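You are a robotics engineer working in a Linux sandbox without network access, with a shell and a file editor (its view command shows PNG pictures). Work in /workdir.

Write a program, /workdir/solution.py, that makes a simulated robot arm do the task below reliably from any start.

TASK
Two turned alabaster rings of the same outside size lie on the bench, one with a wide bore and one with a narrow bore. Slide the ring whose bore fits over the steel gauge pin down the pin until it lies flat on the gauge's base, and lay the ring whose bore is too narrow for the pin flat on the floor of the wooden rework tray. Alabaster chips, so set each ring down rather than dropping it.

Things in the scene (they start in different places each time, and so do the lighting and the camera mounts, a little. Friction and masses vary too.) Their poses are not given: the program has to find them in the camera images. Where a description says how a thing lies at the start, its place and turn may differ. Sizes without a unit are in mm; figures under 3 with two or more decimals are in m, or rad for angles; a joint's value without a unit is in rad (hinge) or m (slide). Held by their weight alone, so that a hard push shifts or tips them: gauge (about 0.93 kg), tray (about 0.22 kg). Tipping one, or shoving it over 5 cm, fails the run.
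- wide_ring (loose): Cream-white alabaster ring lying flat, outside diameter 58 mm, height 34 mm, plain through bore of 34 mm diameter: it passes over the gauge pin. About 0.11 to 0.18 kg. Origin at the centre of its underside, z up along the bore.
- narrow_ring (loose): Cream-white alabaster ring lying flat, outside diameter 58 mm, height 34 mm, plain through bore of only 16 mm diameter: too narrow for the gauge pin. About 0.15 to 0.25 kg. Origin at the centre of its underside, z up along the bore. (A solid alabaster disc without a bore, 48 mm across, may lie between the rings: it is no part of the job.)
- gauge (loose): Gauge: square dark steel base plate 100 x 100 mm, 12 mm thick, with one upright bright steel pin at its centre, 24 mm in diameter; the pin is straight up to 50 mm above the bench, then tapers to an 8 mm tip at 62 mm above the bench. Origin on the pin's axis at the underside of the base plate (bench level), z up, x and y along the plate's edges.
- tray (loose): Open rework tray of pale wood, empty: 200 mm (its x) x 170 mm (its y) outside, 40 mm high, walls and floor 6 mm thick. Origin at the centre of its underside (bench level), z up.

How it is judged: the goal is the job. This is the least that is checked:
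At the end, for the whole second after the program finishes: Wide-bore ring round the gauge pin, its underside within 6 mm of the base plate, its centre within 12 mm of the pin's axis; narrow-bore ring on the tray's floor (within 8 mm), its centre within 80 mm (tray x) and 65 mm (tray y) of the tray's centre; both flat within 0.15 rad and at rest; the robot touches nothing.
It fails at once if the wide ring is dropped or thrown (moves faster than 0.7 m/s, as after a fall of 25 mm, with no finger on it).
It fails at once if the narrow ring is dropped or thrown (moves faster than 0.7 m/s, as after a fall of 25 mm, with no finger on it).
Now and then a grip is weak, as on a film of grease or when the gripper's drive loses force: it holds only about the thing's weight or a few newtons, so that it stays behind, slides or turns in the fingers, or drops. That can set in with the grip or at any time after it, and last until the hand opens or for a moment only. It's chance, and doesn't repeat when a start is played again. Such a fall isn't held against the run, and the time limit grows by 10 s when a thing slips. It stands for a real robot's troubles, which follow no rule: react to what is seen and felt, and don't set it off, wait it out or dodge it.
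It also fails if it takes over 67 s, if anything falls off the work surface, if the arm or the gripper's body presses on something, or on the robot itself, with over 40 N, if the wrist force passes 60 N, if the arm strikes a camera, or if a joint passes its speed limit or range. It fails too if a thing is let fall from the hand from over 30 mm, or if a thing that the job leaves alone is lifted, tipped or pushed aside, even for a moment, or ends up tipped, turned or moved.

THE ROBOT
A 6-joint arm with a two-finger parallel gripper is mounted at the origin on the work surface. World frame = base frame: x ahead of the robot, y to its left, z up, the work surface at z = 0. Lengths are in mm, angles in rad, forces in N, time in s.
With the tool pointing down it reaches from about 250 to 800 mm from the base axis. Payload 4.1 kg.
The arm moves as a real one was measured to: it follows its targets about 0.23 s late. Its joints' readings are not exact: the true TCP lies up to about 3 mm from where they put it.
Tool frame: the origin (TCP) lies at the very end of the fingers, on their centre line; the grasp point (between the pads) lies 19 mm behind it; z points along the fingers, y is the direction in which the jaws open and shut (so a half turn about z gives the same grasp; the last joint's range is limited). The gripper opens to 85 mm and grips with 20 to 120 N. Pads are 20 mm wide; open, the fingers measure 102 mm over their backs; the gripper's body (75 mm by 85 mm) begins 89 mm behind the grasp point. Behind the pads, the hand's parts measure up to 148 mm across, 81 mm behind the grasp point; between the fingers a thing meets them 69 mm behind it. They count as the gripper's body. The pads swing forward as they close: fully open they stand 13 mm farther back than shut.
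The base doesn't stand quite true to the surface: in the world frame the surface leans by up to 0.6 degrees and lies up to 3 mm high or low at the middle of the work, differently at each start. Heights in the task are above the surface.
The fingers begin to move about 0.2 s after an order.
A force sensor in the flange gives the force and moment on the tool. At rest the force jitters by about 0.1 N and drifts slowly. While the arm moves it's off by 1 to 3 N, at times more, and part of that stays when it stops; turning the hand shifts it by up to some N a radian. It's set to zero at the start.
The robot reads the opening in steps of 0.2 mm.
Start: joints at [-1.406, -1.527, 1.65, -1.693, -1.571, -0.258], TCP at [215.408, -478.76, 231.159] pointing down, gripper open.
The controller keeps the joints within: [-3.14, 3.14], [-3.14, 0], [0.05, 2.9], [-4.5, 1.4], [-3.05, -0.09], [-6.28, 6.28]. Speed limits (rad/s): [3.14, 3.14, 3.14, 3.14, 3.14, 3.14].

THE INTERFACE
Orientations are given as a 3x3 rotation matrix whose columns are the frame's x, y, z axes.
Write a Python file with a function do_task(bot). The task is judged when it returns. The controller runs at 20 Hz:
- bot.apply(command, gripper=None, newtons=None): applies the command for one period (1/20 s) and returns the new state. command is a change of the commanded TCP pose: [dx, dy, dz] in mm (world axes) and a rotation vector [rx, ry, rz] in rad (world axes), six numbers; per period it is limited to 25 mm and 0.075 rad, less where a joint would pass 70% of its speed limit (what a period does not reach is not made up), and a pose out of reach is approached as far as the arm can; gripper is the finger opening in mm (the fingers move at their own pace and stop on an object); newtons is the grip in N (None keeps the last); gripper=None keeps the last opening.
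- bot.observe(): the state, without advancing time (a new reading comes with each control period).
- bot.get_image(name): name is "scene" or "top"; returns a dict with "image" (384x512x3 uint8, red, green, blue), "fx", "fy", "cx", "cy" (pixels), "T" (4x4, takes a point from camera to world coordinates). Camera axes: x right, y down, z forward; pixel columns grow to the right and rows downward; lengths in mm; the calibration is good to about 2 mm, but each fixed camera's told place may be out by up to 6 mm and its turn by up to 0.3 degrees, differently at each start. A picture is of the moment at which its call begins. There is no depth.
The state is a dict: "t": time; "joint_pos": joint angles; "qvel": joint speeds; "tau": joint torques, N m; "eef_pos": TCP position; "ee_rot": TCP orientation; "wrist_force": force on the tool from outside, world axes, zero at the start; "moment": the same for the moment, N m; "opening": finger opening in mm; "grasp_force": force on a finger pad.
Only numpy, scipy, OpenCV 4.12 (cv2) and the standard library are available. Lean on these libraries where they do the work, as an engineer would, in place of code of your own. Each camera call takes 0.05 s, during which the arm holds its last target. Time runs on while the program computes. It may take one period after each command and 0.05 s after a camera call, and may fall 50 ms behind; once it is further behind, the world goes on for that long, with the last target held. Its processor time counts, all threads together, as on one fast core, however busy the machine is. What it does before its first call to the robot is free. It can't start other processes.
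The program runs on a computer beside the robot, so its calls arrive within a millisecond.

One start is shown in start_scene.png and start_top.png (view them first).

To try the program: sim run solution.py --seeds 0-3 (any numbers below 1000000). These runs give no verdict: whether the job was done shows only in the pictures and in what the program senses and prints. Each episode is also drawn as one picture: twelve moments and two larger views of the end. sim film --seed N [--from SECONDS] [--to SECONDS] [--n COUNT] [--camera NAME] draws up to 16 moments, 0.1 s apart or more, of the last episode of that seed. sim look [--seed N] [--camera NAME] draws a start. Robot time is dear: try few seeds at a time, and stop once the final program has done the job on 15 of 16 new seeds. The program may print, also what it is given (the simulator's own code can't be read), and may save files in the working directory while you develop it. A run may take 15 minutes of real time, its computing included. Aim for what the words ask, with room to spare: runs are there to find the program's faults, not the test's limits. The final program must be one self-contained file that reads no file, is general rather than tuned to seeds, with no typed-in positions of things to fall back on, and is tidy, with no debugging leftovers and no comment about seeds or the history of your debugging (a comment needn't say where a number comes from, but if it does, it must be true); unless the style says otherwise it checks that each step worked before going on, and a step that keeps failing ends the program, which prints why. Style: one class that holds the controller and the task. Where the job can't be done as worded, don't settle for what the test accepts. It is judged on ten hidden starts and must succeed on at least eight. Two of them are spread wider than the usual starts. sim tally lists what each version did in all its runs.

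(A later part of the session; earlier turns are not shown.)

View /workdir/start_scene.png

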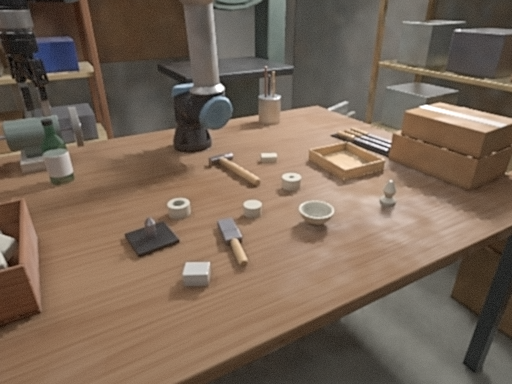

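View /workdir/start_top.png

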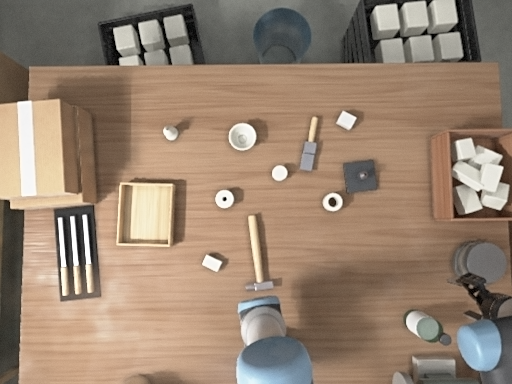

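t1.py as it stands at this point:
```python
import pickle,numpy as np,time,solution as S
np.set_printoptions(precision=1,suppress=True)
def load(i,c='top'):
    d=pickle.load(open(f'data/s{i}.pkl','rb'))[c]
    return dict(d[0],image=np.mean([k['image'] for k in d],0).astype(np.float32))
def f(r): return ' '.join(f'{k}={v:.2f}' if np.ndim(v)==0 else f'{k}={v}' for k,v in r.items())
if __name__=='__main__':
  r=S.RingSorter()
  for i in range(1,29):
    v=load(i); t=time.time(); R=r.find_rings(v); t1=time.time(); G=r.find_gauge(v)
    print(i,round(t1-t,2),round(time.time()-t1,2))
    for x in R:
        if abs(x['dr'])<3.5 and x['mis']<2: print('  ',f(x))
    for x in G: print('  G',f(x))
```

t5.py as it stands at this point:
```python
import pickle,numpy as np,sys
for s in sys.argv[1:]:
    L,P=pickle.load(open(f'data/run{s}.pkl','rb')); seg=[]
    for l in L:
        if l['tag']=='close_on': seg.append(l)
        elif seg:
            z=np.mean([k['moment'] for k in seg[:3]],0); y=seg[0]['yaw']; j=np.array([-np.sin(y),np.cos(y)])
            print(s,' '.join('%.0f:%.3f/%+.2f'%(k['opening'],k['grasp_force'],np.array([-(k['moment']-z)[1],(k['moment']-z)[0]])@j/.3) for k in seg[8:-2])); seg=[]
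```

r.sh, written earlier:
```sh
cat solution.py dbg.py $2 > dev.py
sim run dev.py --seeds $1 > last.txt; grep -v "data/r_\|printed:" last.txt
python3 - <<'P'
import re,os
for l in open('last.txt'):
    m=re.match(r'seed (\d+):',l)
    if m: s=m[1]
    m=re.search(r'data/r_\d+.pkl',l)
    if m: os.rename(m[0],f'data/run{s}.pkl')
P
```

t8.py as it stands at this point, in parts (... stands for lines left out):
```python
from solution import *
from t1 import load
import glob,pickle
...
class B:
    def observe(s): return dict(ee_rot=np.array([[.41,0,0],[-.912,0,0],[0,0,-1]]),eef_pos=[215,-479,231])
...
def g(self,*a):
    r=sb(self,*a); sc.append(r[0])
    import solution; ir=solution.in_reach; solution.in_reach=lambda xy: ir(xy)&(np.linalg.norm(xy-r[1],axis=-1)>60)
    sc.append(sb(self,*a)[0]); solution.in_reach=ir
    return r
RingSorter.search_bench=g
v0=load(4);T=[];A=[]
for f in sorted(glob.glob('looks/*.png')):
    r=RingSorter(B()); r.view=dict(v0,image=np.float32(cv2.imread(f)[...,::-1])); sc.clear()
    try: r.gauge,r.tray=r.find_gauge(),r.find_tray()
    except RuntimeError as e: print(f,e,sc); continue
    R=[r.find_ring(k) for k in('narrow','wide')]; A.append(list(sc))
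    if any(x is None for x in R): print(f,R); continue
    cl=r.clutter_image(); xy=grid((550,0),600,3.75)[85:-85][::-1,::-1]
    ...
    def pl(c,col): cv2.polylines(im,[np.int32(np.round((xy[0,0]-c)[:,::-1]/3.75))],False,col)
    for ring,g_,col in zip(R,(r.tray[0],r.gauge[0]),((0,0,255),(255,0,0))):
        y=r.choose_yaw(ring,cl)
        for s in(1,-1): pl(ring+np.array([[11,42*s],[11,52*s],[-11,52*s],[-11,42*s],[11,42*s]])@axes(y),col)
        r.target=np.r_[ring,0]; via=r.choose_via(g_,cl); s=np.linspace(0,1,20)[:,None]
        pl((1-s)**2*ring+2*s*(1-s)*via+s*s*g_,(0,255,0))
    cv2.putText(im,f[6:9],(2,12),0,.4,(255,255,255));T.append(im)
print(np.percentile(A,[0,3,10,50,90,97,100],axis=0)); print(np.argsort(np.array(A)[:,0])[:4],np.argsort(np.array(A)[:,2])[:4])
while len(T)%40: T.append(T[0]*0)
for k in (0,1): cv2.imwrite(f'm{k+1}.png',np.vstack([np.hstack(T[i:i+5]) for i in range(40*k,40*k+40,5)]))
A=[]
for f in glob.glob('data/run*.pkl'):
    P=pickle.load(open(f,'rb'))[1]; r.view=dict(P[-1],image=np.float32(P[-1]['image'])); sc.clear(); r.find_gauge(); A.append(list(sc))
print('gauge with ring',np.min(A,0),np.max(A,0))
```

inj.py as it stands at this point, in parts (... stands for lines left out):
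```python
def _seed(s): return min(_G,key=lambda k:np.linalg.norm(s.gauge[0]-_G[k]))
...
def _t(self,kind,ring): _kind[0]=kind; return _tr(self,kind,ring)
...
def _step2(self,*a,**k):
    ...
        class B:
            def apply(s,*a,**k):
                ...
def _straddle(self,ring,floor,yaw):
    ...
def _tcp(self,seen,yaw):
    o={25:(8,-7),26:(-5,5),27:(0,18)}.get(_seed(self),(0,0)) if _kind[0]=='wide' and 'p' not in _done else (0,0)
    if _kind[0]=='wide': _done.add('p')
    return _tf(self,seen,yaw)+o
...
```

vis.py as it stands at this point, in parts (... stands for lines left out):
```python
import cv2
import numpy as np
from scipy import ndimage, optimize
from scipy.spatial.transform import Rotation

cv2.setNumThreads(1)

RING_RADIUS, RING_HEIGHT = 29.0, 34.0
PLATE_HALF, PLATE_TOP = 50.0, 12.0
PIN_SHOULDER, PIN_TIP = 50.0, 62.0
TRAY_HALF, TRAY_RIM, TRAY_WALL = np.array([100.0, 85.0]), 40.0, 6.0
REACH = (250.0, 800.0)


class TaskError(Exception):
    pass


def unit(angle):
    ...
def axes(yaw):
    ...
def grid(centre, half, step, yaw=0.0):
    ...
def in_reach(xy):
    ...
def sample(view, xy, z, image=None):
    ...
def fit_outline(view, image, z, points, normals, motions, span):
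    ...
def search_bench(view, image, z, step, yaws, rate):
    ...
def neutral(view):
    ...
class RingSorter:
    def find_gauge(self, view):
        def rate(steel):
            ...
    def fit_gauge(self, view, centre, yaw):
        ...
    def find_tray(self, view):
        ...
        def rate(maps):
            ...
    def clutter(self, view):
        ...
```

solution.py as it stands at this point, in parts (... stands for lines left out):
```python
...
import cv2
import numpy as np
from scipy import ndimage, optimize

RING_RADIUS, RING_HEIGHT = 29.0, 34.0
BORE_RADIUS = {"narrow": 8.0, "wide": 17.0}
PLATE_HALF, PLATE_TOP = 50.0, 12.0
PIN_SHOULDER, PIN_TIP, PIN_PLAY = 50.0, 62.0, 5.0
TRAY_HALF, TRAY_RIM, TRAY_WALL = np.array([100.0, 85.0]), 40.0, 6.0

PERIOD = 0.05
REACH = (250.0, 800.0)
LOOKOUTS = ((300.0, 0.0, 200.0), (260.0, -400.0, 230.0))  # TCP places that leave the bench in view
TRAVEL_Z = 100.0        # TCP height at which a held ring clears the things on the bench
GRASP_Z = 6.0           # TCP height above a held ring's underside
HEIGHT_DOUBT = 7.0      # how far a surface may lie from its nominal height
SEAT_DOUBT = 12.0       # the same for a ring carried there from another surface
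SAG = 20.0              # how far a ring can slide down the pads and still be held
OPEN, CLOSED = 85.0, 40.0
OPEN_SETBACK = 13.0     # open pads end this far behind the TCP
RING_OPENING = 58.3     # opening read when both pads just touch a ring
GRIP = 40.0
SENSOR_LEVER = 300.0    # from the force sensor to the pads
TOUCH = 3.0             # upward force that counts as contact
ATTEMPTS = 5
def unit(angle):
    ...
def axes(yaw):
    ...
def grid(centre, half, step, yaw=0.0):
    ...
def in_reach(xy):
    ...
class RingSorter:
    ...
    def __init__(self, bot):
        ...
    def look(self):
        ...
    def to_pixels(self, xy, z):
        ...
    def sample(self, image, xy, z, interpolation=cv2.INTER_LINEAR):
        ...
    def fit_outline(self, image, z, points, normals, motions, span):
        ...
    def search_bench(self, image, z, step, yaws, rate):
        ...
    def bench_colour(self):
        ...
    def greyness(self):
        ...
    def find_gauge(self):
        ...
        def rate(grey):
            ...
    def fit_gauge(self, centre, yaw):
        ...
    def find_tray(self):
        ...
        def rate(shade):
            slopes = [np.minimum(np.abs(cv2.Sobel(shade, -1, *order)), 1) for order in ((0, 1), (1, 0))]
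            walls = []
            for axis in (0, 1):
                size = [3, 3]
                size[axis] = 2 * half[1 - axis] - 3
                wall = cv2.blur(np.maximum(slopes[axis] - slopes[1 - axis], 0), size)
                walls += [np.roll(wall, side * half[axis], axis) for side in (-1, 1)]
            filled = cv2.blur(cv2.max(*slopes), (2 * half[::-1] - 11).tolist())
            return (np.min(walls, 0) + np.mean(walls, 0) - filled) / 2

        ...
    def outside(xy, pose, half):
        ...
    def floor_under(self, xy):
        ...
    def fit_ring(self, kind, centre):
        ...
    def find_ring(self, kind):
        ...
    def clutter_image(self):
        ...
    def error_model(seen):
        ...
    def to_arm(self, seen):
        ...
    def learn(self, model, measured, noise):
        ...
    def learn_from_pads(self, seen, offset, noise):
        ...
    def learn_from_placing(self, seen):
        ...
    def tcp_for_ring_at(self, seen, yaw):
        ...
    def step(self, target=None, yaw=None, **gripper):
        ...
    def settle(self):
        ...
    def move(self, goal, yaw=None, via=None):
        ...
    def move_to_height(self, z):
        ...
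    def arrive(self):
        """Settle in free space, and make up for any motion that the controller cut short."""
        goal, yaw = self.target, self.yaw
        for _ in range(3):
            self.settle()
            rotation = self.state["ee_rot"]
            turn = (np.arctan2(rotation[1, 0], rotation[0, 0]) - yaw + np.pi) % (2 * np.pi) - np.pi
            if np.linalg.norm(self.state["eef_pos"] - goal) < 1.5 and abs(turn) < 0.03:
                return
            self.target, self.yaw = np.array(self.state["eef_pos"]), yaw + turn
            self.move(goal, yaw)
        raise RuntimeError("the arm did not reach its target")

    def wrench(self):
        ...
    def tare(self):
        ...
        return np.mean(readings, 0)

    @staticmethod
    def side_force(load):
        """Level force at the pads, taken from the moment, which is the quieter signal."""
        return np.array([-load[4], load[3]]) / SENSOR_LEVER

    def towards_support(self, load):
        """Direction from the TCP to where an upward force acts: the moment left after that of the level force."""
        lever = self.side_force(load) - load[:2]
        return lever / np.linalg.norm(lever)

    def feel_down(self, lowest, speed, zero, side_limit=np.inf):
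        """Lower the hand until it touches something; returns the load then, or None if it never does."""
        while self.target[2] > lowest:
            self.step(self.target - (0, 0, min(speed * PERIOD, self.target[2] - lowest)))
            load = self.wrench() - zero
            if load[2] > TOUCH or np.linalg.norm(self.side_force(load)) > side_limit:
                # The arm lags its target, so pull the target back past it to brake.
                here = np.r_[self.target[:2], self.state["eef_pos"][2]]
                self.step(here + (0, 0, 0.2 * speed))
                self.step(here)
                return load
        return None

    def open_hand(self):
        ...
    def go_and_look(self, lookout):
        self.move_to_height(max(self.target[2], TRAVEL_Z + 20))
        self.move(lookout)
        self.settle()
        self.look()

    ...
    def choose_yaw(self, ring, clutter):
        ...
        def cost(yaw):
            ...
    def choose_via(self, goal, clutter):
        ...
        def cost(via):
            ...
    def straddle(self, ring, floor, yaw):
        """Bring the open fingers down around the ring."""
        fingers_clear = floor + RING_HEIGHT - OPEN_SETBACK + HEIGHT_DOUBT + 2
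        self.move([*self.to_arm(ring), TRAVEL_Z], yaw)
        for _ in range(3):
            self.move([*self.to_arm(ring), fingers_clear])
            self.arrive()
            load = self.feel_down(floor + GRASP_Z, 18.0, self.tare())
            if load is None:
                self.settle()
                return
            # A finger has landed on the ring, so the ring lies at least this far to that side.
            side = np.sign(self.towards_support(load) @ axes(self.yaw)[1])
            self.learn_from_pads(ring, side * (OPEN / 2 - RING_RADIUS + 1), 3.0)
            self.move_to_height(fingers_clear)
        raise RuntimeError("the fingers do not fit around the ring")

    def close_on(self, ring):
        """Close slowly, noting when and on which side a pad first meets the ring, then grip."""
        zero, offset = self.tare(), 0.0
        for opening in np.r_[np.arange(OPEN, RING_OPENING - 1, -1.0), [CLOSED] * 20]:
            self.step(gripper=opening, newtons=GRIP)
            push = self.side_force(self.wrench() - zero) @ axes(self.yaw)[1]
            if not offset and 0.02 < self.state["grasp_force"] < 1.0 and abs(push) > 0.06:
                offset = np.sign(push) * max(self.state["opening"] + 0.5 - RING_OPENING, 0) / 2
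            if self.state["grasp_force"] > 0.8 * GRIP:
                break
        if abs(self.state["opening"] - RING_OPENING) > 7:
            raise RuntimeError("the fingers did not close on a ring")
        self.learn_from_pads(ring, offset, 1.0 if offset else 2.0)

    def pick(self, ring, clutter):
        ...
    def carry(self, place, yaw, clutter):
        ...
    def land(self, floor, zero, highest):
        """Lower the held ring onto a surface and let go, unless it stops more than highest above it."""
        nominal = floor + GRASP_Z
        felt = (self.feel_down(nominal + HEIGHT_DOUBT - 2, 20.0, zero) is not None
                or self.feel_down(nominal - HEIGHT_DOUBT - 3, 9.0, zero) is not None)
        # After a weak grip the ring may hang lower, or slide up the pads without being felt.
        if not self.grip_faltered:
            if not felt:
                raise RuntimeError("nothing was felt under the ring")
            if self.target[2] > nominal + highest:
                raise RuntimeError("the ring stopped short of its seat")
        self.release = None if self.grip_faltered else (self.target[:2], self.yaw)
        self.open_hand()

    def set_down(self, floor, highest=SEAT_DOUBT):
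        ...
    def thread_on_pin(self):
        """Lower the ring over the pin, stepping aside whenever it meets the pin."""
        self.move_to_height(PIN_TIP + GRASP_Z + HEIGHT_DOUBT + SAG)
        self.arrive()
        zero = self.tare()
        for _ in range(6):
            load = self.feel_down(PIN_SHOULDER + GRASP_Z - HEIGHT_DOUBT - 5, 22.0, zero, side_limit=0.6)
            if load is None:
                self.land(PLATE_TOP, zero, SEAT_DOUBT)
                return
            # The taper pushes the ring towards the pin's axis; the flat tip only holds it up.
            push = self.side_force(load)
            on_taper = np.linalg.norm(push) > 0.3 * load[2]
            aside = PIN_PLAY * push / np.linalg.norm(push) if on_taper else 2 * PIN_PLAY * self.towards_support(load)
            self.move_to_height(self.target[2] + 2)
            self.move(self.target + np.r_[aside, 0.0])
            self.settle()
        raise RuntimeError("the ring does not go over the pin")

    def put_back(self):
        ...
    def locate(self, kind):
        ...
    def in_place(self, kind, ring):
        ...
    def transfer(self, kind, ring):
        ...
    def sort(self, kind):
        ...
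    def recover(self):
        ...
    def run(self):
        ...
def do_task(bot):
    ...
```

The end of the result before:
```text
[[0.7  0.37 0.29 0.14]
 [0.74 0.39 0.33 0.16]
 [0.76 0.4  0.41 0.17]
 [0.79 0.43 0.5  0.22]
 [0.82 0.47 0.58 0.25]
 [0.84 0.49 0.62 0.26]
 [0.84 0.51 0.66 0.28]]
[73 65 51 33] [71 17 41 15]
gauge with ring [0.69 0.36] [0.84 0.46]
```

```bash
cd /workdir; cat > t9.py <<'E'
from solution import *
from t1 import load
import glob,solution
from multiprocessing import Pool
np.set_printoptions(precision=2,suppress=True); cv2.setNumThreads(1)
class B:
    def observe(s): return dict(ee_rot=np.array([[.41,0,0],[-.912,0,0],[0,0,-1]]),eef_pos=[215,-479,231])
v0=load(4)
def one(f):
    r=RingSorter(B()); r.view=dict(v0,image=np.float32(cv2.imread(f)[...,::-1])); tray=r.find_tray()[0]; gauge=r.find_gauge()[0]
    grey=r.greyness(); shade=np.log(r.view['image'][...,1]+20); half=np.array([24,20]); out={}
    def put(k,sc,xy,c):
        sc=sc*in_reach(xy); d=np.linalg.norm(xy-c,axis=-1); o=out.setdefault(k,[0,0]); o[0]=max(o[0],sc[d<12].max()); o[1]=max(o[1],sc[d>25].max())
    for yaw in np.radians(range(0,180,5)):
        xy=grid((400,0),720,4.,yaw); sh=r.sample(shade,xy,40); g=cv2.blur(r.sample(grey,xy,40),(29,37))
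        for gain in (1,2):
            sl=[np.minimum(gain*np.abs(cv2.Sobel(sh,-1,*o)),1) for o in((0,1),(1,0))]; W=[]
            for ax in (0,1):
                size=[3,3]; size[ax]=2*half[1-ax]-3
                w=cv2.blur(np.maximum(sl[ax]-sl[1-ax],0),size); W+=[np.roll(w,s*half[ax],ax) for s in(-1,1)]
            fl=cv2.blur(cv2.max(*sl),(29,37)); mn,me=np.min(W,0),np.mean(W,0)
            put((gain,'cur'),(mn+me-fl)/2,xy,tray); put((gain,'grey'),(mn+me-fl-g/2)/2,xy,tray); put((gain,'min'),(2*mn+me-fl-g/2)/3,xy,tray); put((gain,'fl2'),(2*mn+me-2*fl-g/2)/3,xy,tray)
    for yaw in np.radians(range(0,90,10)):
        xy=grid((400,0),720,5.,yaw); g=r.sample(grey,xy,12)
        for o,p in((7,5),(8,3),(7,3)):
            pl,wh,pa=(cv2.blur(g,(s,s)) for s in(19,27,p)); c=np.min([np.roll(pa,(i,j),(0,1)) for i in(-o,o) for j in(-o,o)],0)
            put(('g',o,p),np.minimum(pl,c)-(wh*729-pl*361)/368,xy,gauge)
    return out
with Pool(4) as p: R=p.map(one,sorted(glob.glob('looks/*.png')))
for k in R[0]:
    a=np.array([r[k] for r in R]); print(k,'true min %.2f false max %.2f'%(a[:,0].min(),a[:,1].max()),np.sort(a[:,0]/a[:,1])[:4])
E
OMP_NUM_THREADS=1 OPENBLAS_NUM_THREADS=1 python3 t9.py
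```

```text
(1, 'cur') true min 0.29 false max 0.49 [1.22 1.23 1.26 1.28]
(1, 'grey') true min 0.28 false max 0.48 [1.22 1.27 1.27 1.28]
(1, 'min') true min 0.28 false max 0.51 [1.21 1.21 1.22 1.24]
(1, 'fl2') true min 0.23 false max 0.45 [1.27 1.27 1.29 1.31]
(2, 'cur') true min 0.29 false max 0.46 [1.07 1.08 1.13 1.15]
(2, 'grey') true min 0.22 false max 0.46 [1.06 1.08 1.14 1.14]
(2, 'min') true min 0.28 false max 0.48 [1.04 1.05 1.08 1.1 ]
(2, 'fl2') true min 0.20 false max 0.40 [1.11 1.13 1.14 1.16]
('g', 7, 5) true min 0.70 false max 0.51 [1.44 1.5  1.58 1.61]
('g', 8, 3) true min 0.55 false max 0.46 [1.32 1.34 1.36 1.38]
('g', 7, 3) true min 0.73 false max 0.59 [1.45 1.47 1.5  1.54]
```

```bash
cd /workdir; sed -i 's|return (np.min(walls, 0) + np.mean(walls, 0) - filled) / 2|return (2 * np.min(walls, 0) + np.mean(walls, 0) - 2 * filled) / 3|' solution.py; sed -i 's|^while len(T)%40|A=np.array(A);print(np.sort(A[:,0]/A[:,1])[:4],np.sort(A[:,2]/A[:,3])[:4])\n&|' t8.py; python3 t8.py
sed -i 's/^_DROP=.*/_DROP={}\n_X={0:(0,/; s/\*21/*19/g' inj.py; sed -i 's/^_X={0:(0,$/_X={/' inj.py; sed -i 's/{25:(8,-7),26:(-5,5),27:(0,18)}/{25:(8,-7),27:(0,17),28:(-16,0)}/' inj.py; bash r.sh 25-28 inj.py
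```

View /workdir/m1.png

View /workdir/m2.png

```text
[[0.7  0.37 0.23 0.08]
 [0.74 0.39 0.27 0.11]
 [0.76 0.4  0.36 0.13]
 [0.79 0.43 0.46 0.16]
 [0.82 0.47 0.54 0.19]
 [0.84 0.49 0.57 0.21]
 [0.84 0.51 0.62 0.23]]
[73 65 51 33] [71 17 41  5]
[1.44 1.5  1.58 1.61] [1.55 1.57 1.59 1.65]
gauge with ring [0.69 0.36] [0.84 0.46]
seed 25: ran (37.02 s, 0.37 s of it while the program computed)
  peaks (forces smoothed over 0.04 s; joint_speed as a share of its limit): {'wrist_N': 29.88, 'joint_speed': 0.43}
    0.0 find_ring narrow [ 546.2 -110.1] rel [ 39.1 149.5] gauge [536.4 306.3]
    4.4 feel_down straddle z=20.7 F=[-4.7  2.3 19.5] side=[-7.4  3. ]
    4.4 learn surprise [-14.5] -> [ 7.2 -1.9 -0.4 -0.3]
    9.0 learn surprise [-5.1] -> [ 2.8 -0.7 -0.5 -0.4]
    15.0 feel_down land z=13.7 F=[0.5 0.7 3.4] side=[0.3 0.2]
    18.0 find_ring narrow [ 510.  -258.8] rel [3.  0.9] gauge [536.5 306.8]
    18.0 learn surprise [-3.  -0.9] -> [ 2.1 -2.6 -0.7 -0.6]
    18.0 find_ring wide [537.8 160.4] rel [   1.3 -146.4] gauge [536.5 306.8]
    24.3 learn surprise [-0.] -> [ 2.1 -2.6 -0.7 -0.6]
    28.9 feel_down thread_on_pin z=61.0 F=[-1.4  2.   2.3] side=[-1.5  2.3]
    32.4 feel_down land z=18.6 F=[-1.4 -0.4  6.1] side=[-1.4 -0.6]
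    35.5 find_ring wide [540.8 302.9] rel [ 3.9 -3.9] gauge [536.9 306.8]
    35.5 learn surprise [1.  1.1] -> [ 2.2 -2.4  0.1 -1.2]
    35.5 find_ring narrow [ 510.  -258.8] rel [3.  0.9] gauge [536.9 306.8]
    Done: the narrow ring is in the tray and the wide ring is on the gauge.
seed 26: ran (38.84 s, 0.34 s of it while the program computed)
  peaks (forces smoothed over 0.04 s; joint_speed as a share of its limit): {'wrist_N': 18.2, 'joint_speed': 0.53}
    0.0 find_ring narrow [581.1 -88.2] rel [ 183.7 -442. ] gauge [ 461.4 -223.2]
    4.6 feel_down straddle z=17.8 F=[-2.8  0.6 11.6] side=[-1.3  0.2]
    4.6 learn surprise [14.5] -> [-7.   2.5  0.5  0.2]
    9.2 learn surprise [13.1] -> [ 3.9 -1.4  1.   0.3]
    16.6 feel_down land z=11.4 F=[-2.  -1.7 11.8] side=[-3.  -2.2]
    19.6 find_ring narrow [399.4 355. ] rel [2.  1.2] gauge [ 461.3 -223.3]
    19.6 learn surprise [-2.  -1.2] -> [ 3.4 -2.9  0.8  0.4]
    19.6 find_ring wide [502.5 189.1] rel [ 41.3 412.3] gauge [ 461.3 -223.3]
    26.1 learn surprise [1.1] -> [ 3.9 -3.2  0.9 -0.2]
    34.6 feel_down land z=20.2 F=[-1.9  1.4 11.4] side=[-2.4  1.4]
    37.4 find_ring wide [ 460.4 -222.6] rel [-0.9  0.8] gauge [ 461.3 -223.5]
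    37.4 learn surprise [ 0.9 -0.6] -> [ 4.2 -3.1  1.4  0.4]
    37.4 find_ring narrow [399.4 355. ] rel [2.  1.1] gauge [ 461.3 -223.5]
    Done: the narrow ring is in the tray and the wide ring is on the gauge.
seed 27: ran (39.88 s, 0.38 s of it while the program computed)
  peaks (forces smoothed over 0.04 s; joint_speed as a share of its limit): {'wrist_N': 14.45, 'joint_speed': 0.38}
    0.0 find_ring narrow [395.6 169.2] rel [-160.5 -209.4] gauge [ 501.1 -338.4]
    7.7 learn surprise [0.] -> [0. 0. 0. 0.]
    13.5 feel_down land z=15.7 F=[-0.9 -0.   3.6] side=[-0.5 -0.4]
    16.9 find_ring narrow [557.5 377.9] rel [ 1.4 -0.7] gauge [ 500.7 -338.3]
    16.9 learn surprise [-1.4  0.7] -> [-0.9  0.3 -0.2  0.8]
    16.9 find_ring wide [ 658.8 -132.7] rel [158.1 205.7] gauge [ 500.7 -338.3]
    24.1 learn surprise [-7.1] -> [-6.   1.7 -3.8 -3.4]
    28.9 feel_down thread_on_pin z=65.1 F=[-1.   0.9  6.9] side=[-0.8  0.7]
    30.1 feel_down thread_on_pin z=64.2 F=[-1.2 -0.8  0.6] side=[-1.1 -0.6]
    31.6 feel_down thread_on_pin z=56.5 F=[-1.4 -1.5  1.3] side=[-0.8 -1.4]
    35.3 feel_down land z=16.2 F=[-1.3  1.   9.3] side=[-1.4  1.1]
    38.4 find_ring wide [ 502.6 -334.2] rel [1.2 3.1] gauge [ 501.4 -337.3]
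    38.4 learn surprise [-0.5  0.1] -> [-6.1  1.7 -3.7 -3.6]
    38.4 find_ring narrow [557.5 378.1] rel [ 1.4 -0.5] gauge [ 501.4 -337.3]
    Done: the narrow ring is in the tray and the wide ring is on the gauge.
seed 28: ran (62.18 s, 0.18 s of it while the program computed)
  peaks (forces smoothed over 0.04 s; joint_speed as a share of its limit): {'wrist_N': 15.19, 'joint_speed': 0.32}
    0.0 find_ring narrow [598.3  46.2] rel [146.  296.9] gauge [463.8 286.3]
    7.4 learn surprise [-8.2] -> [ 1.4 -7.8 -0.1 -0.2]
    13.7 feel_down land z=11.6 F=[-1.7  0.5  6.5] side=[-1.1  1.1]
    16.6 find_ring narrow [ 455.1 -252.9] rel [ 2.7 -2.2] gauge [464.2 285.9]
    16.6 learn surprise [-2.7  2.2] -> [ 0.8 -6.7 -0.8 -2.8]
    16.6 find_ring wide [606.8 -86.9] rel [ 142.5 -372.8] gauge [464.2 285.9]
    22.8 learn surprise [-1.7] -> [-0.2 -6.3 -2.3 -2.7]
    27.9 feel_down thread_on_pin z=67.3 F=[-0.9  0.3  5.3] side=[-0.7 -0.6]
    29.1 feel_down thread_on_pin z=67.1 F=[-1.1 -0.3  8.8] side=[-1.3 -0.8]
    30.4 feel_down thread_on_pin z=67.0 F=[-1.8 -0.6  9.8] side=[-1.3 -0.8]
    31.6 feel_down thread_on_pin z=67.3 F=[-0.8 -0.1  3. ] side=[-0.4 -0.6]
    32.8 feel_down thread_on_pin z=66.9 F=[-1.2 -0.2  6.8] side=[-1.1 -0.6]
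    34.4 feel_down thread_on_pin z=58.5 F=[-0.5 -1.7  3.5] side=[-0.9 -2.3]
    wide ring: the ring does not go over the pin
    40.9 feel_down land z=6.7 F=[-2.8  0.5  8.9] side=[-2.3  0.8]
    43.9 find_ring wide [608.  -87.2] rel [ 144.1 -374.6] gauge [464.  287.4]
    43.9 learn surprise [-0.1 -0.1] -> [-0.2 -6.3 -2.3 -2.7]
    50.0 learn surprise [-0.1] -> [-0.2 -6.3 -2.3 -2.7]
    57.8 feel_down land z=18.1 F=[-2.   0.7  6.4] side=[-1.3 -0.3]
    60.7 find_ring wide [462.2 288.2] rel [-2.1  0.6] gauge [464.4 287.6]
    60.7 learn surprise [ 1.7 -0.8] -> [ 0.3 -6.6 -3.5 -3.5]
    60.7 find_ring narrow [ 455.  -252.7] rel [ 2.7 -2. ] gauge [464.4 287.6]
    Done: the narrow ring is in the tray and the wide ring is on the gauge.
seed 25 drawn, picture: /workdir/pics/film_61_25.png
seed 26 drawn, picture: /workdir/pics/film_61_26.png
seed 27 drawn, picture: /workdir/pics/film_61_27.png
seed 28 drawn, picture: /workdir/pics/film_61_28.png
4 run
```

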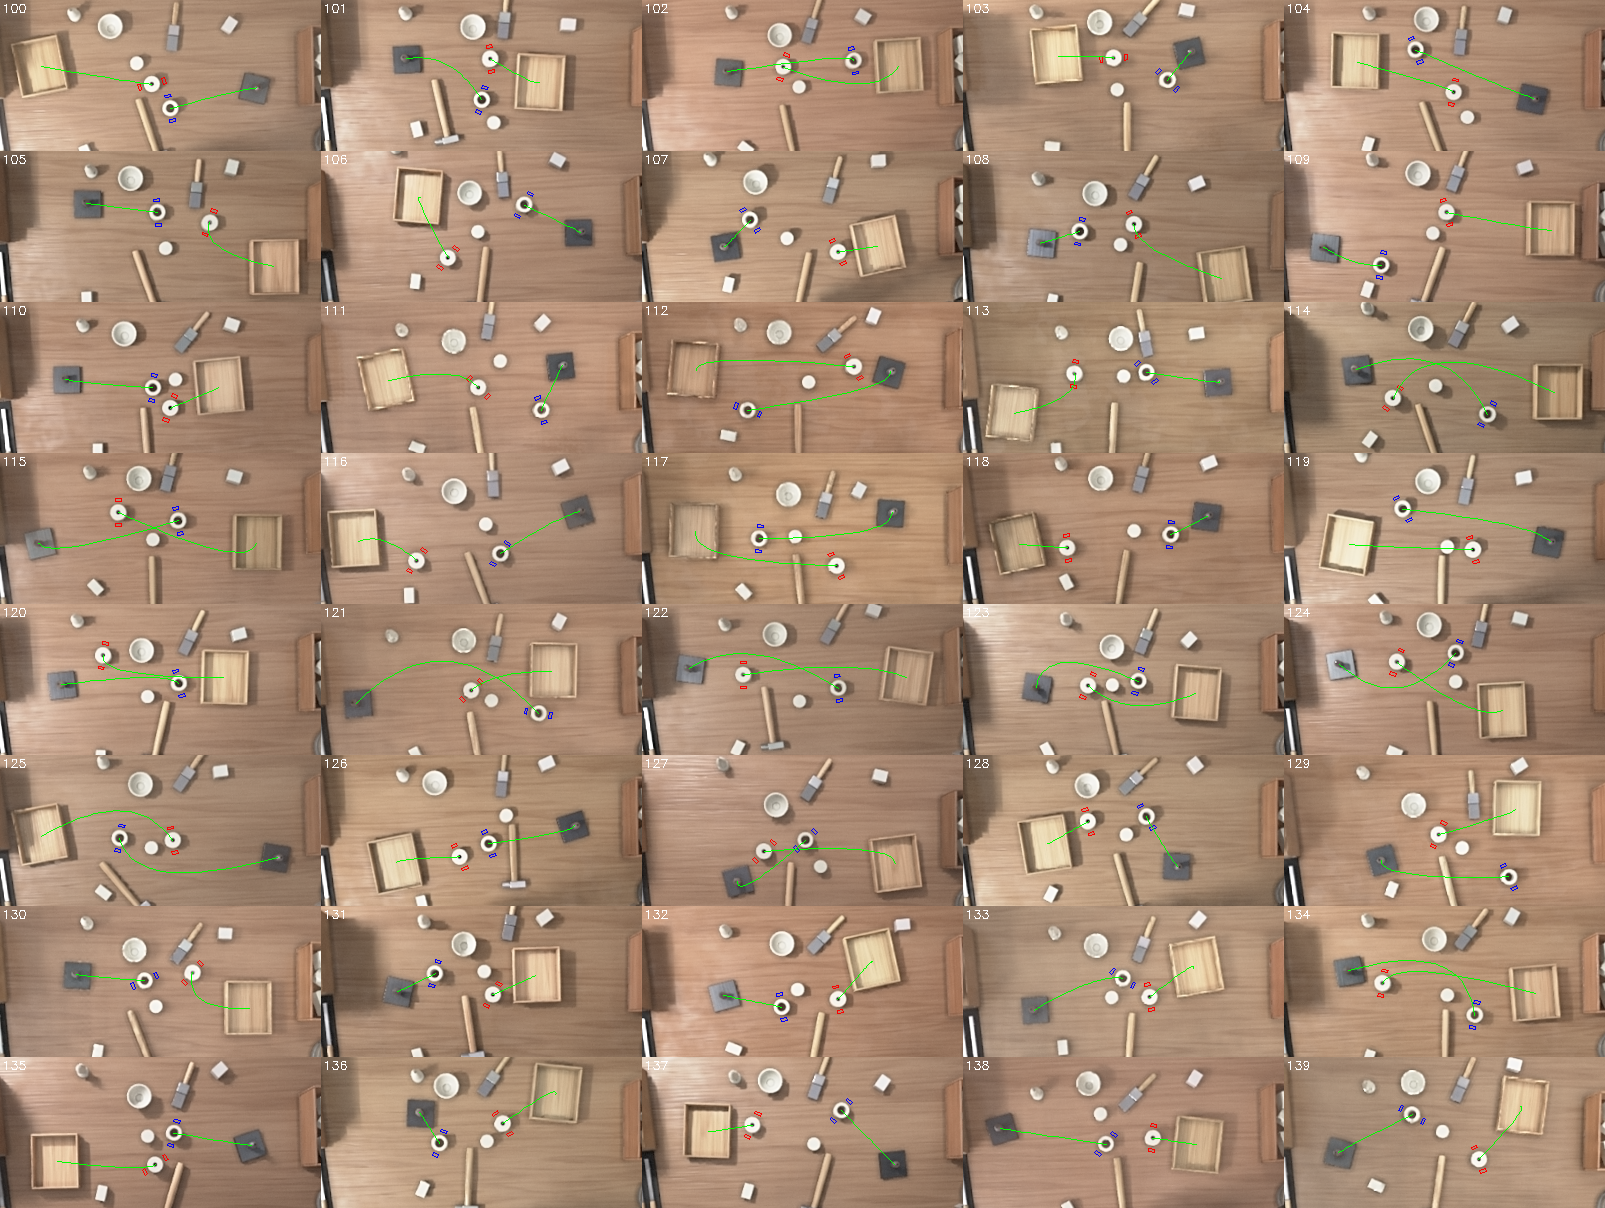

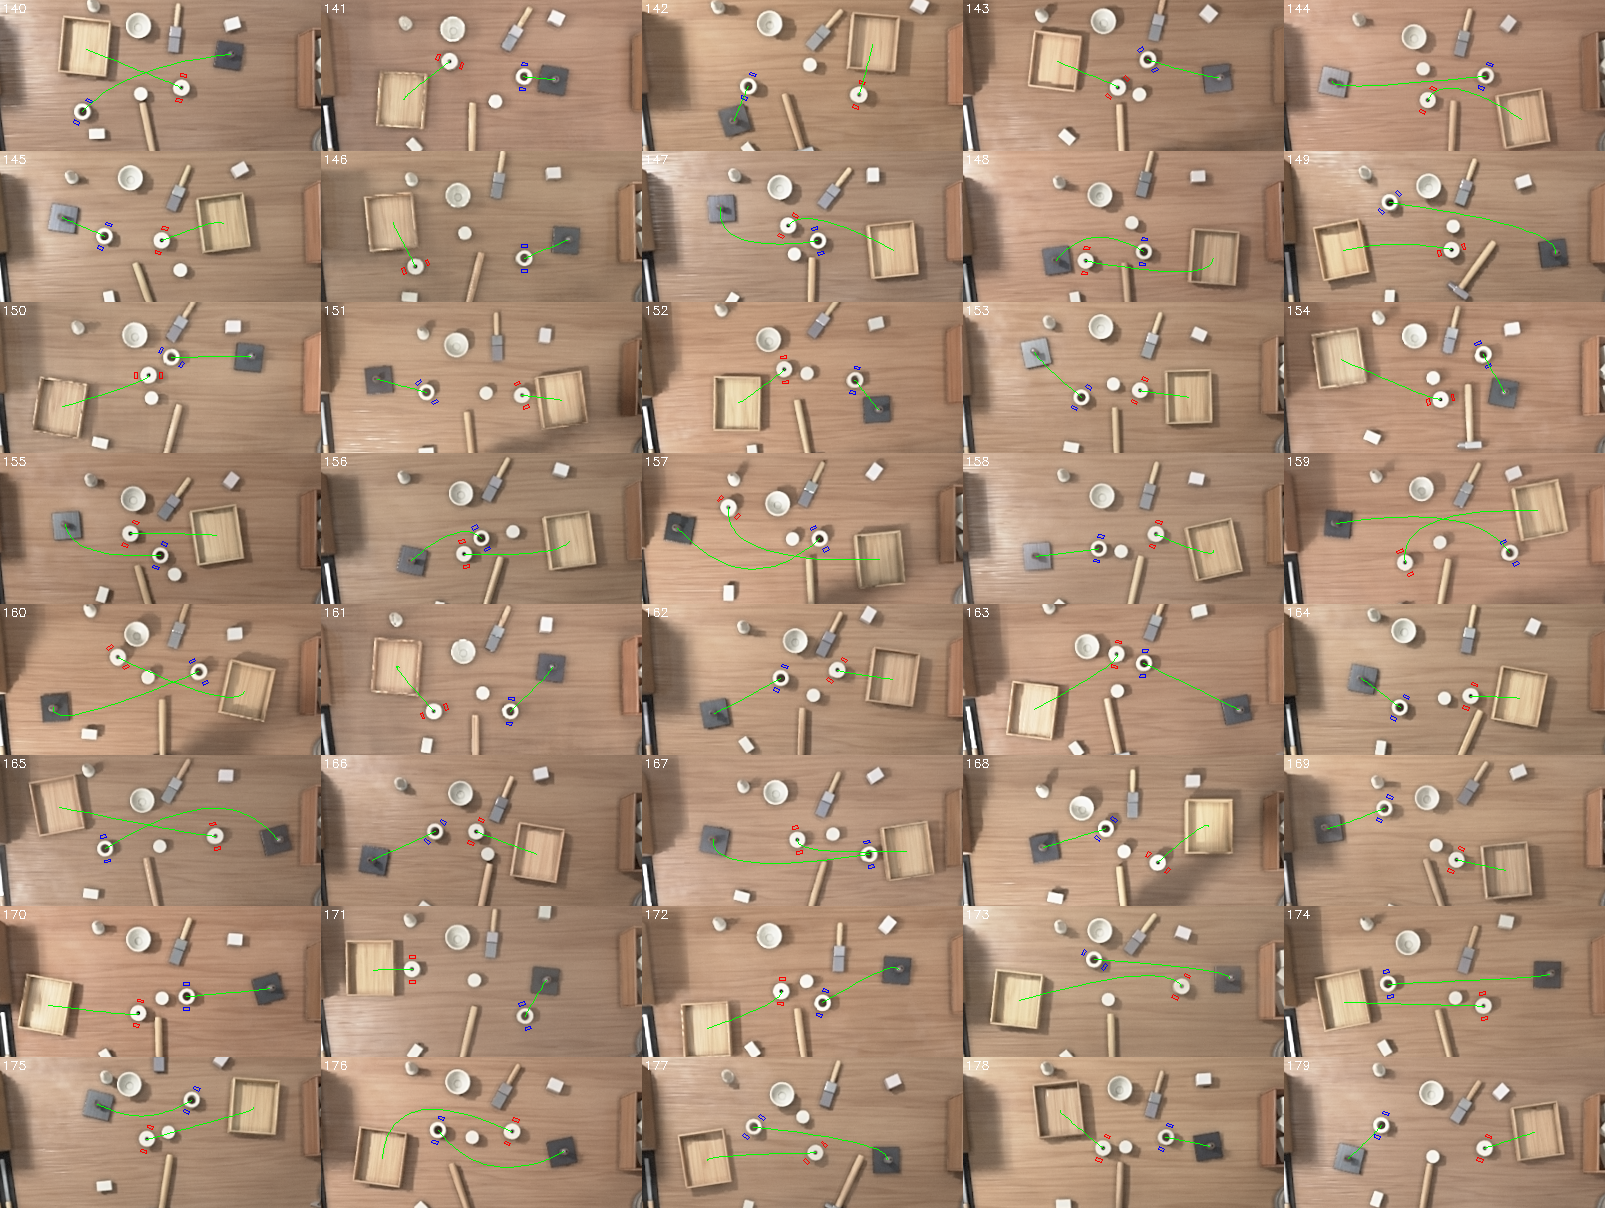

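```bash
cd /workdir; python3 t5.py 27; python3 - <<'E'
import pickle,numpy as np
np.set_printoptions(precision=2,suppress=True,linewidth=160)
L,P=pickle.load(open('data/run27.pkl','rb')); p=''
for l in L:
    if l['tag']!=p and l['tag'] in('close_on','land','pick'): print(l['tag'],l['t'],l['cmd'],l['yaw'],l['opening'])
    p=l['tag']
E
```

```text
27 84:0.000/-0.02 83:0.000/+0.01 82:0.000/-0.01 81:0.000/-0.02 80:0.000/-0.03 79:0.000/-0.04 78:0.000/-0.03 77:0.000/-0.03 76:0.000/-0.03 75:0.000/-0.02 74:0.000/-0.03 73:0.000/-0.02 72:0.000/-0.02 71:0.000/-0.05 70:0.000/-0.03 69:0.000/-0.03 68:0.000/+0.02 67:0.000/+0.01 66:0.000/+0.01 65:0.000/+0.00 64:0.000/+0.00 63:0.000/-0.01 62:0.000/+0.02 61:0.000/-0.01 60:0.000/-0.02 59:0.000/-0.01
27 84:0.000/+0.01 83:0.000/+0.00 82:0.000/+0.00 81:0.000/-0.01 80:0.000/+0.01 79:0.000/-0.01 78:0.000/-0.01 77:0.000/-0.01 76:0.000/-0.00 75:0.000/-0.02 74:0.000/+0.01 73:0.000/-0.00 72:0.098/-0.19 71:0.000/+0.03 70:0.005/+0.03 69:0.000/+0.01 68:0.000/+0.02 67:0.000/+0.01 66:0.000/+0.02 65:0.000/+0.02 64:0.000/+0.03 63:0.000/+0.05 62:0.000/+0.03 61:0.000/+0.04 60:0.000/+0.04 59:0.260/+0.05
close_on 5.9333 [395.64 169.2    6.  ] -1.2217304763960306 85.47
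pick 7.7333 [395.64 169.2    6.84] -1.2217304763960306 54.81
land 13.5833 [556.12 378.64  15.87] 0.34906585039886595 54.6
close_on 22.35 [ 657.99 -132.24    6.  ] -1.4835298641951802 85.05
pick 24.15 [ 657.99 -132.24    6.84] -1.4835298641951802 56.07
land 35.35 [ 495.14 -332.88   16.25] -1.4835298641951802 56.07
```

```bash
cd /workdir; python3 - <<'E'
s=open('solution.py').read()
def rep(a,b):
    global s
    assert s.count(a)==1,a
    s=s.replace(a,b)
def between(a,b,new):
    global s
    i=s.index(a); j=s.index(b,i); s=s[:i]+new+s[j:]
between("    def towards_support","    def feel_down","")
between("            # A finger has landed","            self.learn_from_pads(ring, side",'''            # A finger has landed on the ring. The moment that the level force does not explain tells which.
            side = np.sign((self.side_force(load) - load[:2]) @ axes(self.yaw)[1])
''')
rep('''        zero = self.tare()
        for _ in range(6):''','''        zero, aim, bearing = self.tare(), self.target[:2], 0.0
        for _ in range(7):''')
between("            # The taper pushes","            self.settle()\n        raise RuntimeError(\"the ring does not",'''            push = self.side_force(load)
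            if np.linalg.norm(push) > 0.3 * load[2]:  # the taper pushes the ring towards the pin's axis
                aside = self.target[:2] + PIN_PLAY * push / np.linalg.norm(push)
            else:  # the flat tip gives no direction: search around the first aim
                aside, bearing = aim + PIN_CAPTURE * unit(bearing), bearing + np.pi / 2
            self.move_to_height(self.target[2] + 2)
            self.move([*aside, self.target[2]])
''')
rep("PIN_SHOULDER, PIN_TIP, PIN_PLAY = 50.0, 62.0, 5.0\n","PIN_SHOULDER, PIN_TIP = 50.0, 62.0\nPIN_PLAY, PIN_CAPTURE = 5.0, 13.0  # how far off centre the wide bore clears the pin's shaft, and its tip\n")
rep("1.0 if offset else 2.0)","1.0 if offset else 2.5)  # a light touch can go unnoticed")
rep("        self.release = None if self.grip_faltered","""        print(f"Ring set down {self.target[2] - nominal:+.1f} mm from the nominal height"
              + (", after the grip had faltered" if self.grip_faltered else ""))
        self.release = None if self.grip_faltered""")
rep("""            if load is None:
                self.land(PLATE_TOP, zero, SEAT_DOUBT)
                return
""","""            if load is None:
                self.land(PLATE_TOP, zero, SEAT_DOUBT)
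                return
            print("The ring met the pin; stepping aside")
""")
rep("        self.release = None if self.grip_faltered","        self.release = None if self.grip_faltered")
open('solution.py','w').write(s)
E
sed -i 's/_seed(self)==2[56] and/False and/' inj.py; bash r.sh 27-28 inj.py | grep -v "learn\|find_ring narrow"; awk 'length>120' solution.py; python3 -m pyflakes solution.py; sed -n '235,600p' solution.py
```

```text
seed 27: ran (42.8 s, 0.2 s of it while the program computed)
  peaks (forces smoothed over 0.04 s; joint_speed as a share of its limit): {'wrist_N': 15.3, 'joint_speed': 0.38}
    13.5 feel_down land z=15.7 F=[-1.5 -0.7  8.1] side=[-1.  -0.8]
    Ring set down +3.7 mm from the nominal height
    16.9 find_ring wide [ 658.9 -132.7] rel [158.1 205.3] gauge [ 500.8 -338. ]
    28.9 feel_down thread_on_pin z=65.4 F=[-1.9  1.3 10. ] side=[-1.4  1. ]
    The ring met the pin; stepping aside
    30.1 feel_down thread_on_pin z=66.0 F=[-1.1  1.2  5.5] side=[-1.   0.8]
    The ring met the pin; stepping aside
    31.5 feel_down thread_on_pin z=65.4 F=[-0.6  0.7  4.8] side=[-0.6  0.5]
    The ring met the pin; stepping aside
    32.9 feel_down thread_on_pin z=65.2 F=[-0.5  1.   6.6] side=[-0.6  0.6]
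    The ring met the pin; stepping aside
    34.7 feel_down thread_on_pin z=55.5 F=[-1.  -0.7  1.1] side=[-1.1 -0.5]
    The ring met the pin; stepping aside
    38.3 feel_down land z=16.2 F=[-1.3  0.4  9.4] side=[-1.3  1.1]
    Ring set down -1.8 mm from the nominal height
    41.4 find_ring wide [ 502.6 -336.8] rel [0.9 1.4] gauge [ 501.7 -338.2]
    Done: the narrow ring is in the tray and the wide ring is on the gauge.
seed 28: ran (36.34 s, 0.29 s of it while the program computed)
  peaks (forces smoothed over 0.04 s; joint_speed as a share of its limit): {'wrist_N': 14.44, 'joint_speed': 0.31}
    13.8 feel_down land z=11.6 F=[-1.8  0.8  6.7] side=[-1.1  1.1]
    Ring set down -0.3 mm from the nominal height
    16.7 find_ring wide [606.8 -86.9] rel [ 142.9 -373.6] gauge [463.9 286.7]
    28.0 feel_down thread_on_pin z=67.3 F=[-1.2  0.3  4. ] side=[-0.4 -0.4]
    The ring met the pin; stepping aside
    32.0 feel_down land z=18.1 F=[-1.6  0.4  6.8] side=[-1.4 -0.2]
    Ring set down +0.2 mm from the nominal height
    34.9 find_ring wide [459.3 286.9] rel [-4.8  0.4] gauge [464.1 286.6]
    Done: the narrow ring is in the tray and the wide ring is on the gauge.
seed 27 drawn, picture: /workdir/pics/film_63_27.png
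seed 28 drawn, picture: /workdir/pics/film_63_28.png
2 run
    # ---------------------------------------------------------------- camera-to-arm calibration

    @staticmethod
    def error_model(seen):
        """Maps the camera's error parameters to (the arm's xy - the camera's xy) at one place."""
        x, y = seen - (500.0, 0.0)
        return np.array([[1, 0, x, -y], [0, 1, y, x]])

    def to_arm(self, seen):
        return seen + self.error_model(seen) @ self.error

    def learn(self, model, measured, noise):
        """Kalman update of the camera's error."""
        model = np.atleast_2d(model)
        cov = self.error_cov + np.diag([0.5, 0.5, 0, 0])  # the arm's own error changes from pose to pose
        gain = cov @ model.T @ np.linalg.inv(model @ cov @ model.T + noise**2 * np.eye(len(model)))
        self.error = self.error + gain @ (measured - model @ self.error)
        self.error_cov = cov - gain @ model @ cov

    def learn_from_pads(self, seen, offset, noise):
        """The ring seen there was felt to lie this far from the TCP along the jaws."""
        jaws = axes(self.yaw)[1]
        self.learn(jaws @ self.error_model(seen), offset + jaws @ (self.target[:2] - seen), noise)

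    def learn_from_placing(self, seen):
        """The jaws centre a ring between them, but its offset across them travels with the hand."""
        picked, picked_at, picked_yaw, _ = self.grasp
        released_at, yaw = self.release
        carried = np.outer(unit(yaw), unit(picked_yaw))
        self.learn(self.error_model(seen) - carried @ self.error_model(picked),
                   released_at - seen + carried @ (picked - picked_at), 1.5)

    def tcp_for_ring_at(self, seen, yaw):
        """Where the TCP must be for the held ring to be over a place that the camera sees."""
        picked, picked_at, picked_yaw, _ = self.grasp
        return self.to_arm(seen) - unit(yaw) * (unit(picked_yaw) @ (self.to_arm(picked) - picked_at))

    # ---------------------------------------------------------------- moving

    def step(self, target=None, yaw=None, **gripper):
        """One control period, during which a held ring is watched."""
        target = self.target if target is None else np.array(target, float)
        yaw = self.yaw if yaw is None else yaw
        self.state = self.bot.apply([*(target - self.target), 0.0, 0.0, yaw - self.yaw], **gripper)
        self.target, self.yaw = target, yaw
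        if self.holding:
            self.grip_faltered |= self.state["grasp_force"] < 0.6 * GRIP
            if self.state["opening"] < RING_OPENING - 10:
                self.holding = False
                # Keep the fingers from coming down on the fallen ring.
                rise = np.clip(self.state["eef_pos"][2] + 10 - target[2], 0, 24)
                self.step(target + (0, 0, rise), gripper=OPEN)
                raise RuntimeError("the ring slipped out of the fingers")

    def settle(self):
        """Wait for the lagging arm to come to rest."""
        for _ in range(30):
            before = self.state["eef_pos"]
            self.step()
            if np.linalg.norm(self.state["eef_pos"] - before) < 0.2 and np.abs(self.state["qvel"]).max() < 0.02:
                return

    def move(self, goal, yaw=None, via=None):
        """Move the target smoothly to the goal, on a curve drawn towards via if that is given."""
        start, start_yaw, goal = self.target, self.yaw, np.array(goal, float)
        speed, acceleration = (350.0, 700.0) if self.holding else (400.0, 1400.0)
        turn = 0.0 if yaw is None else yaw - start_yaw
        via = (start + goal) / 2 if via is None else via
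        length = np.linalg.norm(via - start) + np.linalg.norm(goal - via)
        duration = max(1.5 * length / speed, np.sqrt(6 * length / acceleration), 1.5 * abs(turn) / 1.2)
        for s in np.linspace(0, 1, int(duration / PERIOD) + 2)[1:]:
            s = s * s * (3 - 2 * s)
            self.step((1 - s)**2 * start + 2 * s * (1 - s) * via + s**2 * goal, start_yaw + s * turn)

    def move_to_height(self, z):
        self.move([*self.target[:2], z])

    def arrive(self):
        """Settle in free space, and make up for any motion that the controller cut short."""
        goal, yaw = self.target, self.yaw
        for _ in range(3):
            self.settle()
            rotation = self.state["ee_rot"]
            turn = (np.arctan2(rotation[1, 0], rotation[0, 0]) - yaw + np.pi) % (2 * np.pi) - np.pi
            if np.linalg.norm(self.state["eef_pos"] - goal) < 1.5 and abs(turn) < 0.03:
                return
            self.target, self.yaw = np.array(self.state["eef_pos"]), yaw + turn
            self.move(goal, yaw)
        raise RuntimeError("the arm did not reach its target")

    def wrench(self):
        return np.r_[self.state["wrist_force"], 1000 * np.asarray(self.state["moment"])]

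    def tare(self):
        readings = []
        for _ in range(3):
            self.step()
            readings.append(self.wrench())
        return np.mean(readings, 0)

    @staticmethod
    def side_force(load):
        """Level force at the pads, taken from the moment, which is the quieter signal."""
        return np.array([-load[4], load[3]]) / SENSOR_LEVER

    def feel_down(self, lowest, speed, zero, side_limit=np.inf):
        """Lower the hand until it touches something; returns the load then, or None if it never does."""
        while self.target[2] > lowest:
            self.step(self.target - (0, 0, min(speed * PERIOD, self.target[2] - lowest)))
            load = self.wrench() - zero
            if load[2] > TOUCH or np.linalg.norm(self.side_force(load)) > side_limit:
                # The arm lags its target, so pull the target back past it to brake.
                here = np.r_[self.target[:2], self.state["eef_pos"][2]]
                self.step(here + (0, 0, 0.2 * speed))
                self.step(here)
                return load
        return None

    def open_hand(self):
        self.holding = False
        self.step(gripper=OPEN)
        for _ in range(30):
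            if self.state["opening"] > RING_OPENING + 14:
                return
            self.step()
        raise RuntimeError("the hand did not open")

    def go_and_look(self, lookout):
        self.move_to_height(max(self.target[2], TRAVEL_Z + 20))
        self.move(lookout)
        self.settle()
        self.look()

    # ---------------------------------------------------------------- planning

    def choose_yaw(self, ring, clutter):
        """The hand's heading that keeps the open fingers farthest from the ring's neighbours."""
        around = grid((0, 0), 90, 3.0)
        nearby = self.sample(clutter, ring + around, RING_HEIGHT / 2) * (np.linalg.norm(around, axis=-1) > 45)

        def cost(yaw):
            across, along = np.moveaxis(np.abs(around @ axes(yaw).T), -1, 0)
            gap = np.hypot(np.maximum(across - 12, 0), np.maximum(np.abs(along - 45) - 7, 0))
            return np.sum(nearby * np.exp(-gap / 9)) + 0.1 * abs(yaw - self.yaw)

        # A half turn gives the same grasp; this range keeps the last joint well inside its limits.
        return min(np.radians(range(-135, 90, 5)), key=cost)

    def choose_via(self, goal, clutter):
        """A via point that carries the ring over as much bare bench as possible."""
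        start = self.target[:2]
        hazard = cv2.dilate(clutter, cv2.getStructuringElement(cv2.MORPH_ELLIPSE, (23, 23)))
        s = np.linspace(0, 1, 40)[:, None]

        def cost(via):
            path = (1 - s)**2 * start + 2 * s * (1 - s) * via + s**2 * goal
            length = np.linalg.norm(np.diff(path, axis=0), axis=1).sum()
            between = (np.linalg.norm(path - start, axis=1) > 75) & (np.linalg.norm(path - goal, axis=1) > 115)
            exposure = np.mean(self.sample(hazard, path[None], 0) * between)
            return length * (0.2 + exposure) + 1e4 * np.sum(~in_reach(path))

        distance = np.linalg.norm(goal - start)
        return min(grid((start + goal) / 2, distance / 2, distance / 10 + 1).reshape(-1, 2), key=cost)

    # ---------------------------------------------------------------- handling a ring

    def straddle(self, ring, floor, yaw):
        """Bring the open fingers down around the ring."""
        fingers_clear = floor + RING_HEIGHT - OPEN_SETBACK + HEIGHT_DOUBT + 2
        self.move([*self.to_arm(ring), TRAVEL_Z], yaw)
        for _ in range(3):
            self.move([*self.to_arm(ring), fingers_clear])
            self.arrive()
            load = self.feel_down(floor + GRASP_Z, 18.0, self.tare())
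            if load is None:
                self.settle()
                return
            # A finger has landed on the ring. The moment that the level force does not explain tells which.
            side = np.sign((self.side_force(load) - load[:2]) @ axes(self.yaw)[1])
            self.learn_from_pads(ring, side * (OPEN / 2 - RING_RADIUS + 1), 3.0)
            self.move_to_height(fingers_clear)
        raise RuntimeError("the fingers do not fit around the ring")

    def close_on(self, ring):
        """Close slowly, noting when and on which side a pad first meets the ring, then grip."""
        zero, offset = self.tare(), 0.0
        for opening in np.r_[np.arange(OPEN, RING_OPENING - 1, -1.0), [CLOSED] * 20]:
            self.step(gripper=opening, newtons=GRIP)
            push = self.side_force(self.wrench() - zero) @ axes(self.yaw)[1]
            if not offset and 0.02 < self.state["grasp_force"] < 1.0 and abs(push) > 0.06:
                offset = np.sign(push) * max(self.state["opening"] + 0.5 - RING_OPENING, 0) / 2
            if self.state["grasp_force"] > 0.8 * GRIP:
                break
        if abs(self.state["opening"] - RING_OPENING) > 7:
            raise RuntimeError("the fingers did not close on a ring")
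        self.learn_from_pads(ring, offset, 1.0 if offset else 2.5)  # a light touch can go unnoticed

    def pick(self, ring, clutter):
        floor = self.floor_under(ring)
        self.straddle(ring, floor, self.choose_yaw(ring, clutter))
        self.close_on(ring)
        self.grasp = (ring, self.target[:2], self.yaw, floor)
        self.holding, self.grip_faltered = True, False
        self.move_to_height(TRAVEL_Z)

    def carry(self, place, yaw, clutter):
        goal = self.tcp_for_ring_at(place, yaw)
        via = np.r_[self.choose_via(goal, clutter), TRAVEL_Z]
        self.move([*goal, TRAVEL_Z], yaw, via)

    def land(self, floor, zero, highest):
        """Lower the held ring onto a surface and let go, unless it stops more than highest above it."""
        nominal = floor + GRASP_Z
        felt = (self.feel_down(nominal + HEIGHT_DOUBT - 2, 20.0, zero) is not None
                or self.feel_down(nominal - HEIGHT_DOUBT - 3, 9.0, zero) is not None)
        # After a weak grip the ring may hang lower, or slide up the pads without being felt.
        if not self.grip_faltered:
            if not felt:
                raise RuntimeError("nothing was felt under the ring")
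            if self.target[2] > nominal + highest:
                raise RuntimeError("the ring stopped short of its seat")
        print(f"Ring set down {self.target[2] - nominal:+.1f} mm from the nominal height"
              + (", after the grip had faltered" if self.grip_faltered else ""))
        self.release = None if self.grip_faltered else (self.target[:2], self.yaw)
        self.open_hand()

    def set_down(self, floor, highest=SEAT_DOUBT):
        self.move_to_height(floor + GRASP_Z + HEIGHT_DOUBT + SAG)
        self.arrive()
        self.land(floor, self.tare(), highest)

    def thread_on_pin(self):
        """Lower the ring over the pin, stepping aside whenever it meets the pin."""
        self.move_to_height(PIN_TIP + GRASP_Z + HEIGHT_DOUBT + SAG)
        self.arrive()
        zero, aim, bearing = self.tare(), self.target[:2], 0.0
        for _ in range(7):
            load = self.feel_down(PIN_SHOULDER + GRASP_Z - HEIGHT_DOUBT - 5, 22.0, zero, side_limit=0.6)
            if load is None:
                self.land(PLATE_TOP, zero, SEAT_DOUBT)
                return
            print("The ring met the pin; stepping aside")
            push = self.side_force(load)
            if np.linalg.norm(push) > 0.3 * load[2]:  # the taper pushes the ring towards the pin's axis
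                aside = self.target[:2] + PIN_PLAY * push / np.linalg.norm(push)
            else:  # the flat tip gives no direction: search around the first aim
                aside, bearing = aim + PIN_CAPTURE * unit(bearing), bearing + np.pi / 2
            self.move_to_height(self.target[2] + 2)
            self.move([*aside, self.target[2]])
            self.settle()
        raise RuntimeError("the ring does not go over the pin")

    def put_back(self):
        """Return a ring that could not be placed to where it was picked up."""
        _, picked_at, yaw, floor = self.grasp
        if np.linalg.norm(self.target[:2] - picked_at) > 1:
            self.move_to_height(TRAVEL_Z)
            self.move([*picked_at, TRAVEL_Z], yaw)
        self.set_down(floor, highest=np.inf)

    # ---------------------------------------------------------------- the task

    def locate(self, kind):
        """Find a ring in the current view, or else with the arm out of the way elsewhere."""
        ring = self.find_ring(kind)
        for lookout in LOOKOUTS[::-1]:
            if ring is None:
                self.go_and_look(lookout)
                ring = self.find_ring(kind)
        if ring is None:
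            raise RuntimeError(f"the {kind} ring is not to be seen lying flat within reach")
        return ring

    def in_place(self, kind, ring):
        if kind == "narrow":
            return self.outside(ring, self.tray, TRAY_HALF - RING_RADIUS) < 3
        return np.linalg.norm(ring - self.gauge[0]) < PIN_PLAY + 4

    def transfer(self, kind, ring):
        clutter = self.clutter_image()
        self.pick(ring, clutter)
        if kind == "narrow":
            # With a quarter turn, the ring's place in the tray reveals the camera's error both ways.
            self.carry(self.tray[0], self.yaw - np.copysign(np.pi / 2, self.yaw), clutter)
            self.set_down(TRAY_WALL)
        else:
            self.carry(self.gauge[0], self.yaw, clutter)
            self.thread_on_pin()

    def sort(self, kind):
        """Bring one ring to its place, until the camera sees it there."""
        ring = self.locate(kind)
        for _ in range(ATTEMPTS):
            if self.in_place(kind, ring):
                return
            self.release = None
            try:
                self.transfer(kind, ring)
            except RuntimeError as trouble:
                print(f"{kind} ring: {trouble}")
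                self.recover()
            self.go_and_look(LOOKOUTS[0])
            self.gauge = self.find_gauge()
            ring = self.locate(kind)
            if self.release:
                self.learn_from_placing(ring)
        if not self.in_place(kind, ring):
            raise RuntimeError(f"the {kind} ring is not in its place after {ATTEMPTS} attempts")

    def recover(self):
        if self.holding:
            try:
                self.put_back()
            except RuntimeError:
                if self.holding:
                    raise
        self.open_hand()

    def run(self):
        self.look()
        self.gauge, self.tray = self.find_gauge(), self.find_tray()
        for kind in ("narrow", "wide"):
            self.sort(kind)
        if not self.in_place("narrow", self.locate("narrow")):
            raise RuntimeError("the narrow ring has left the tray")


def do_task(bot):
    cv2.setNumThreads(1)
    try:
        RingSorter(bot).run()
    except RuntimeError as reason:
        print(f"Stopped: {reason}")
    else:
        print("Done: the narrow ring is in the tray and the wide ring is on the gauge.")
```

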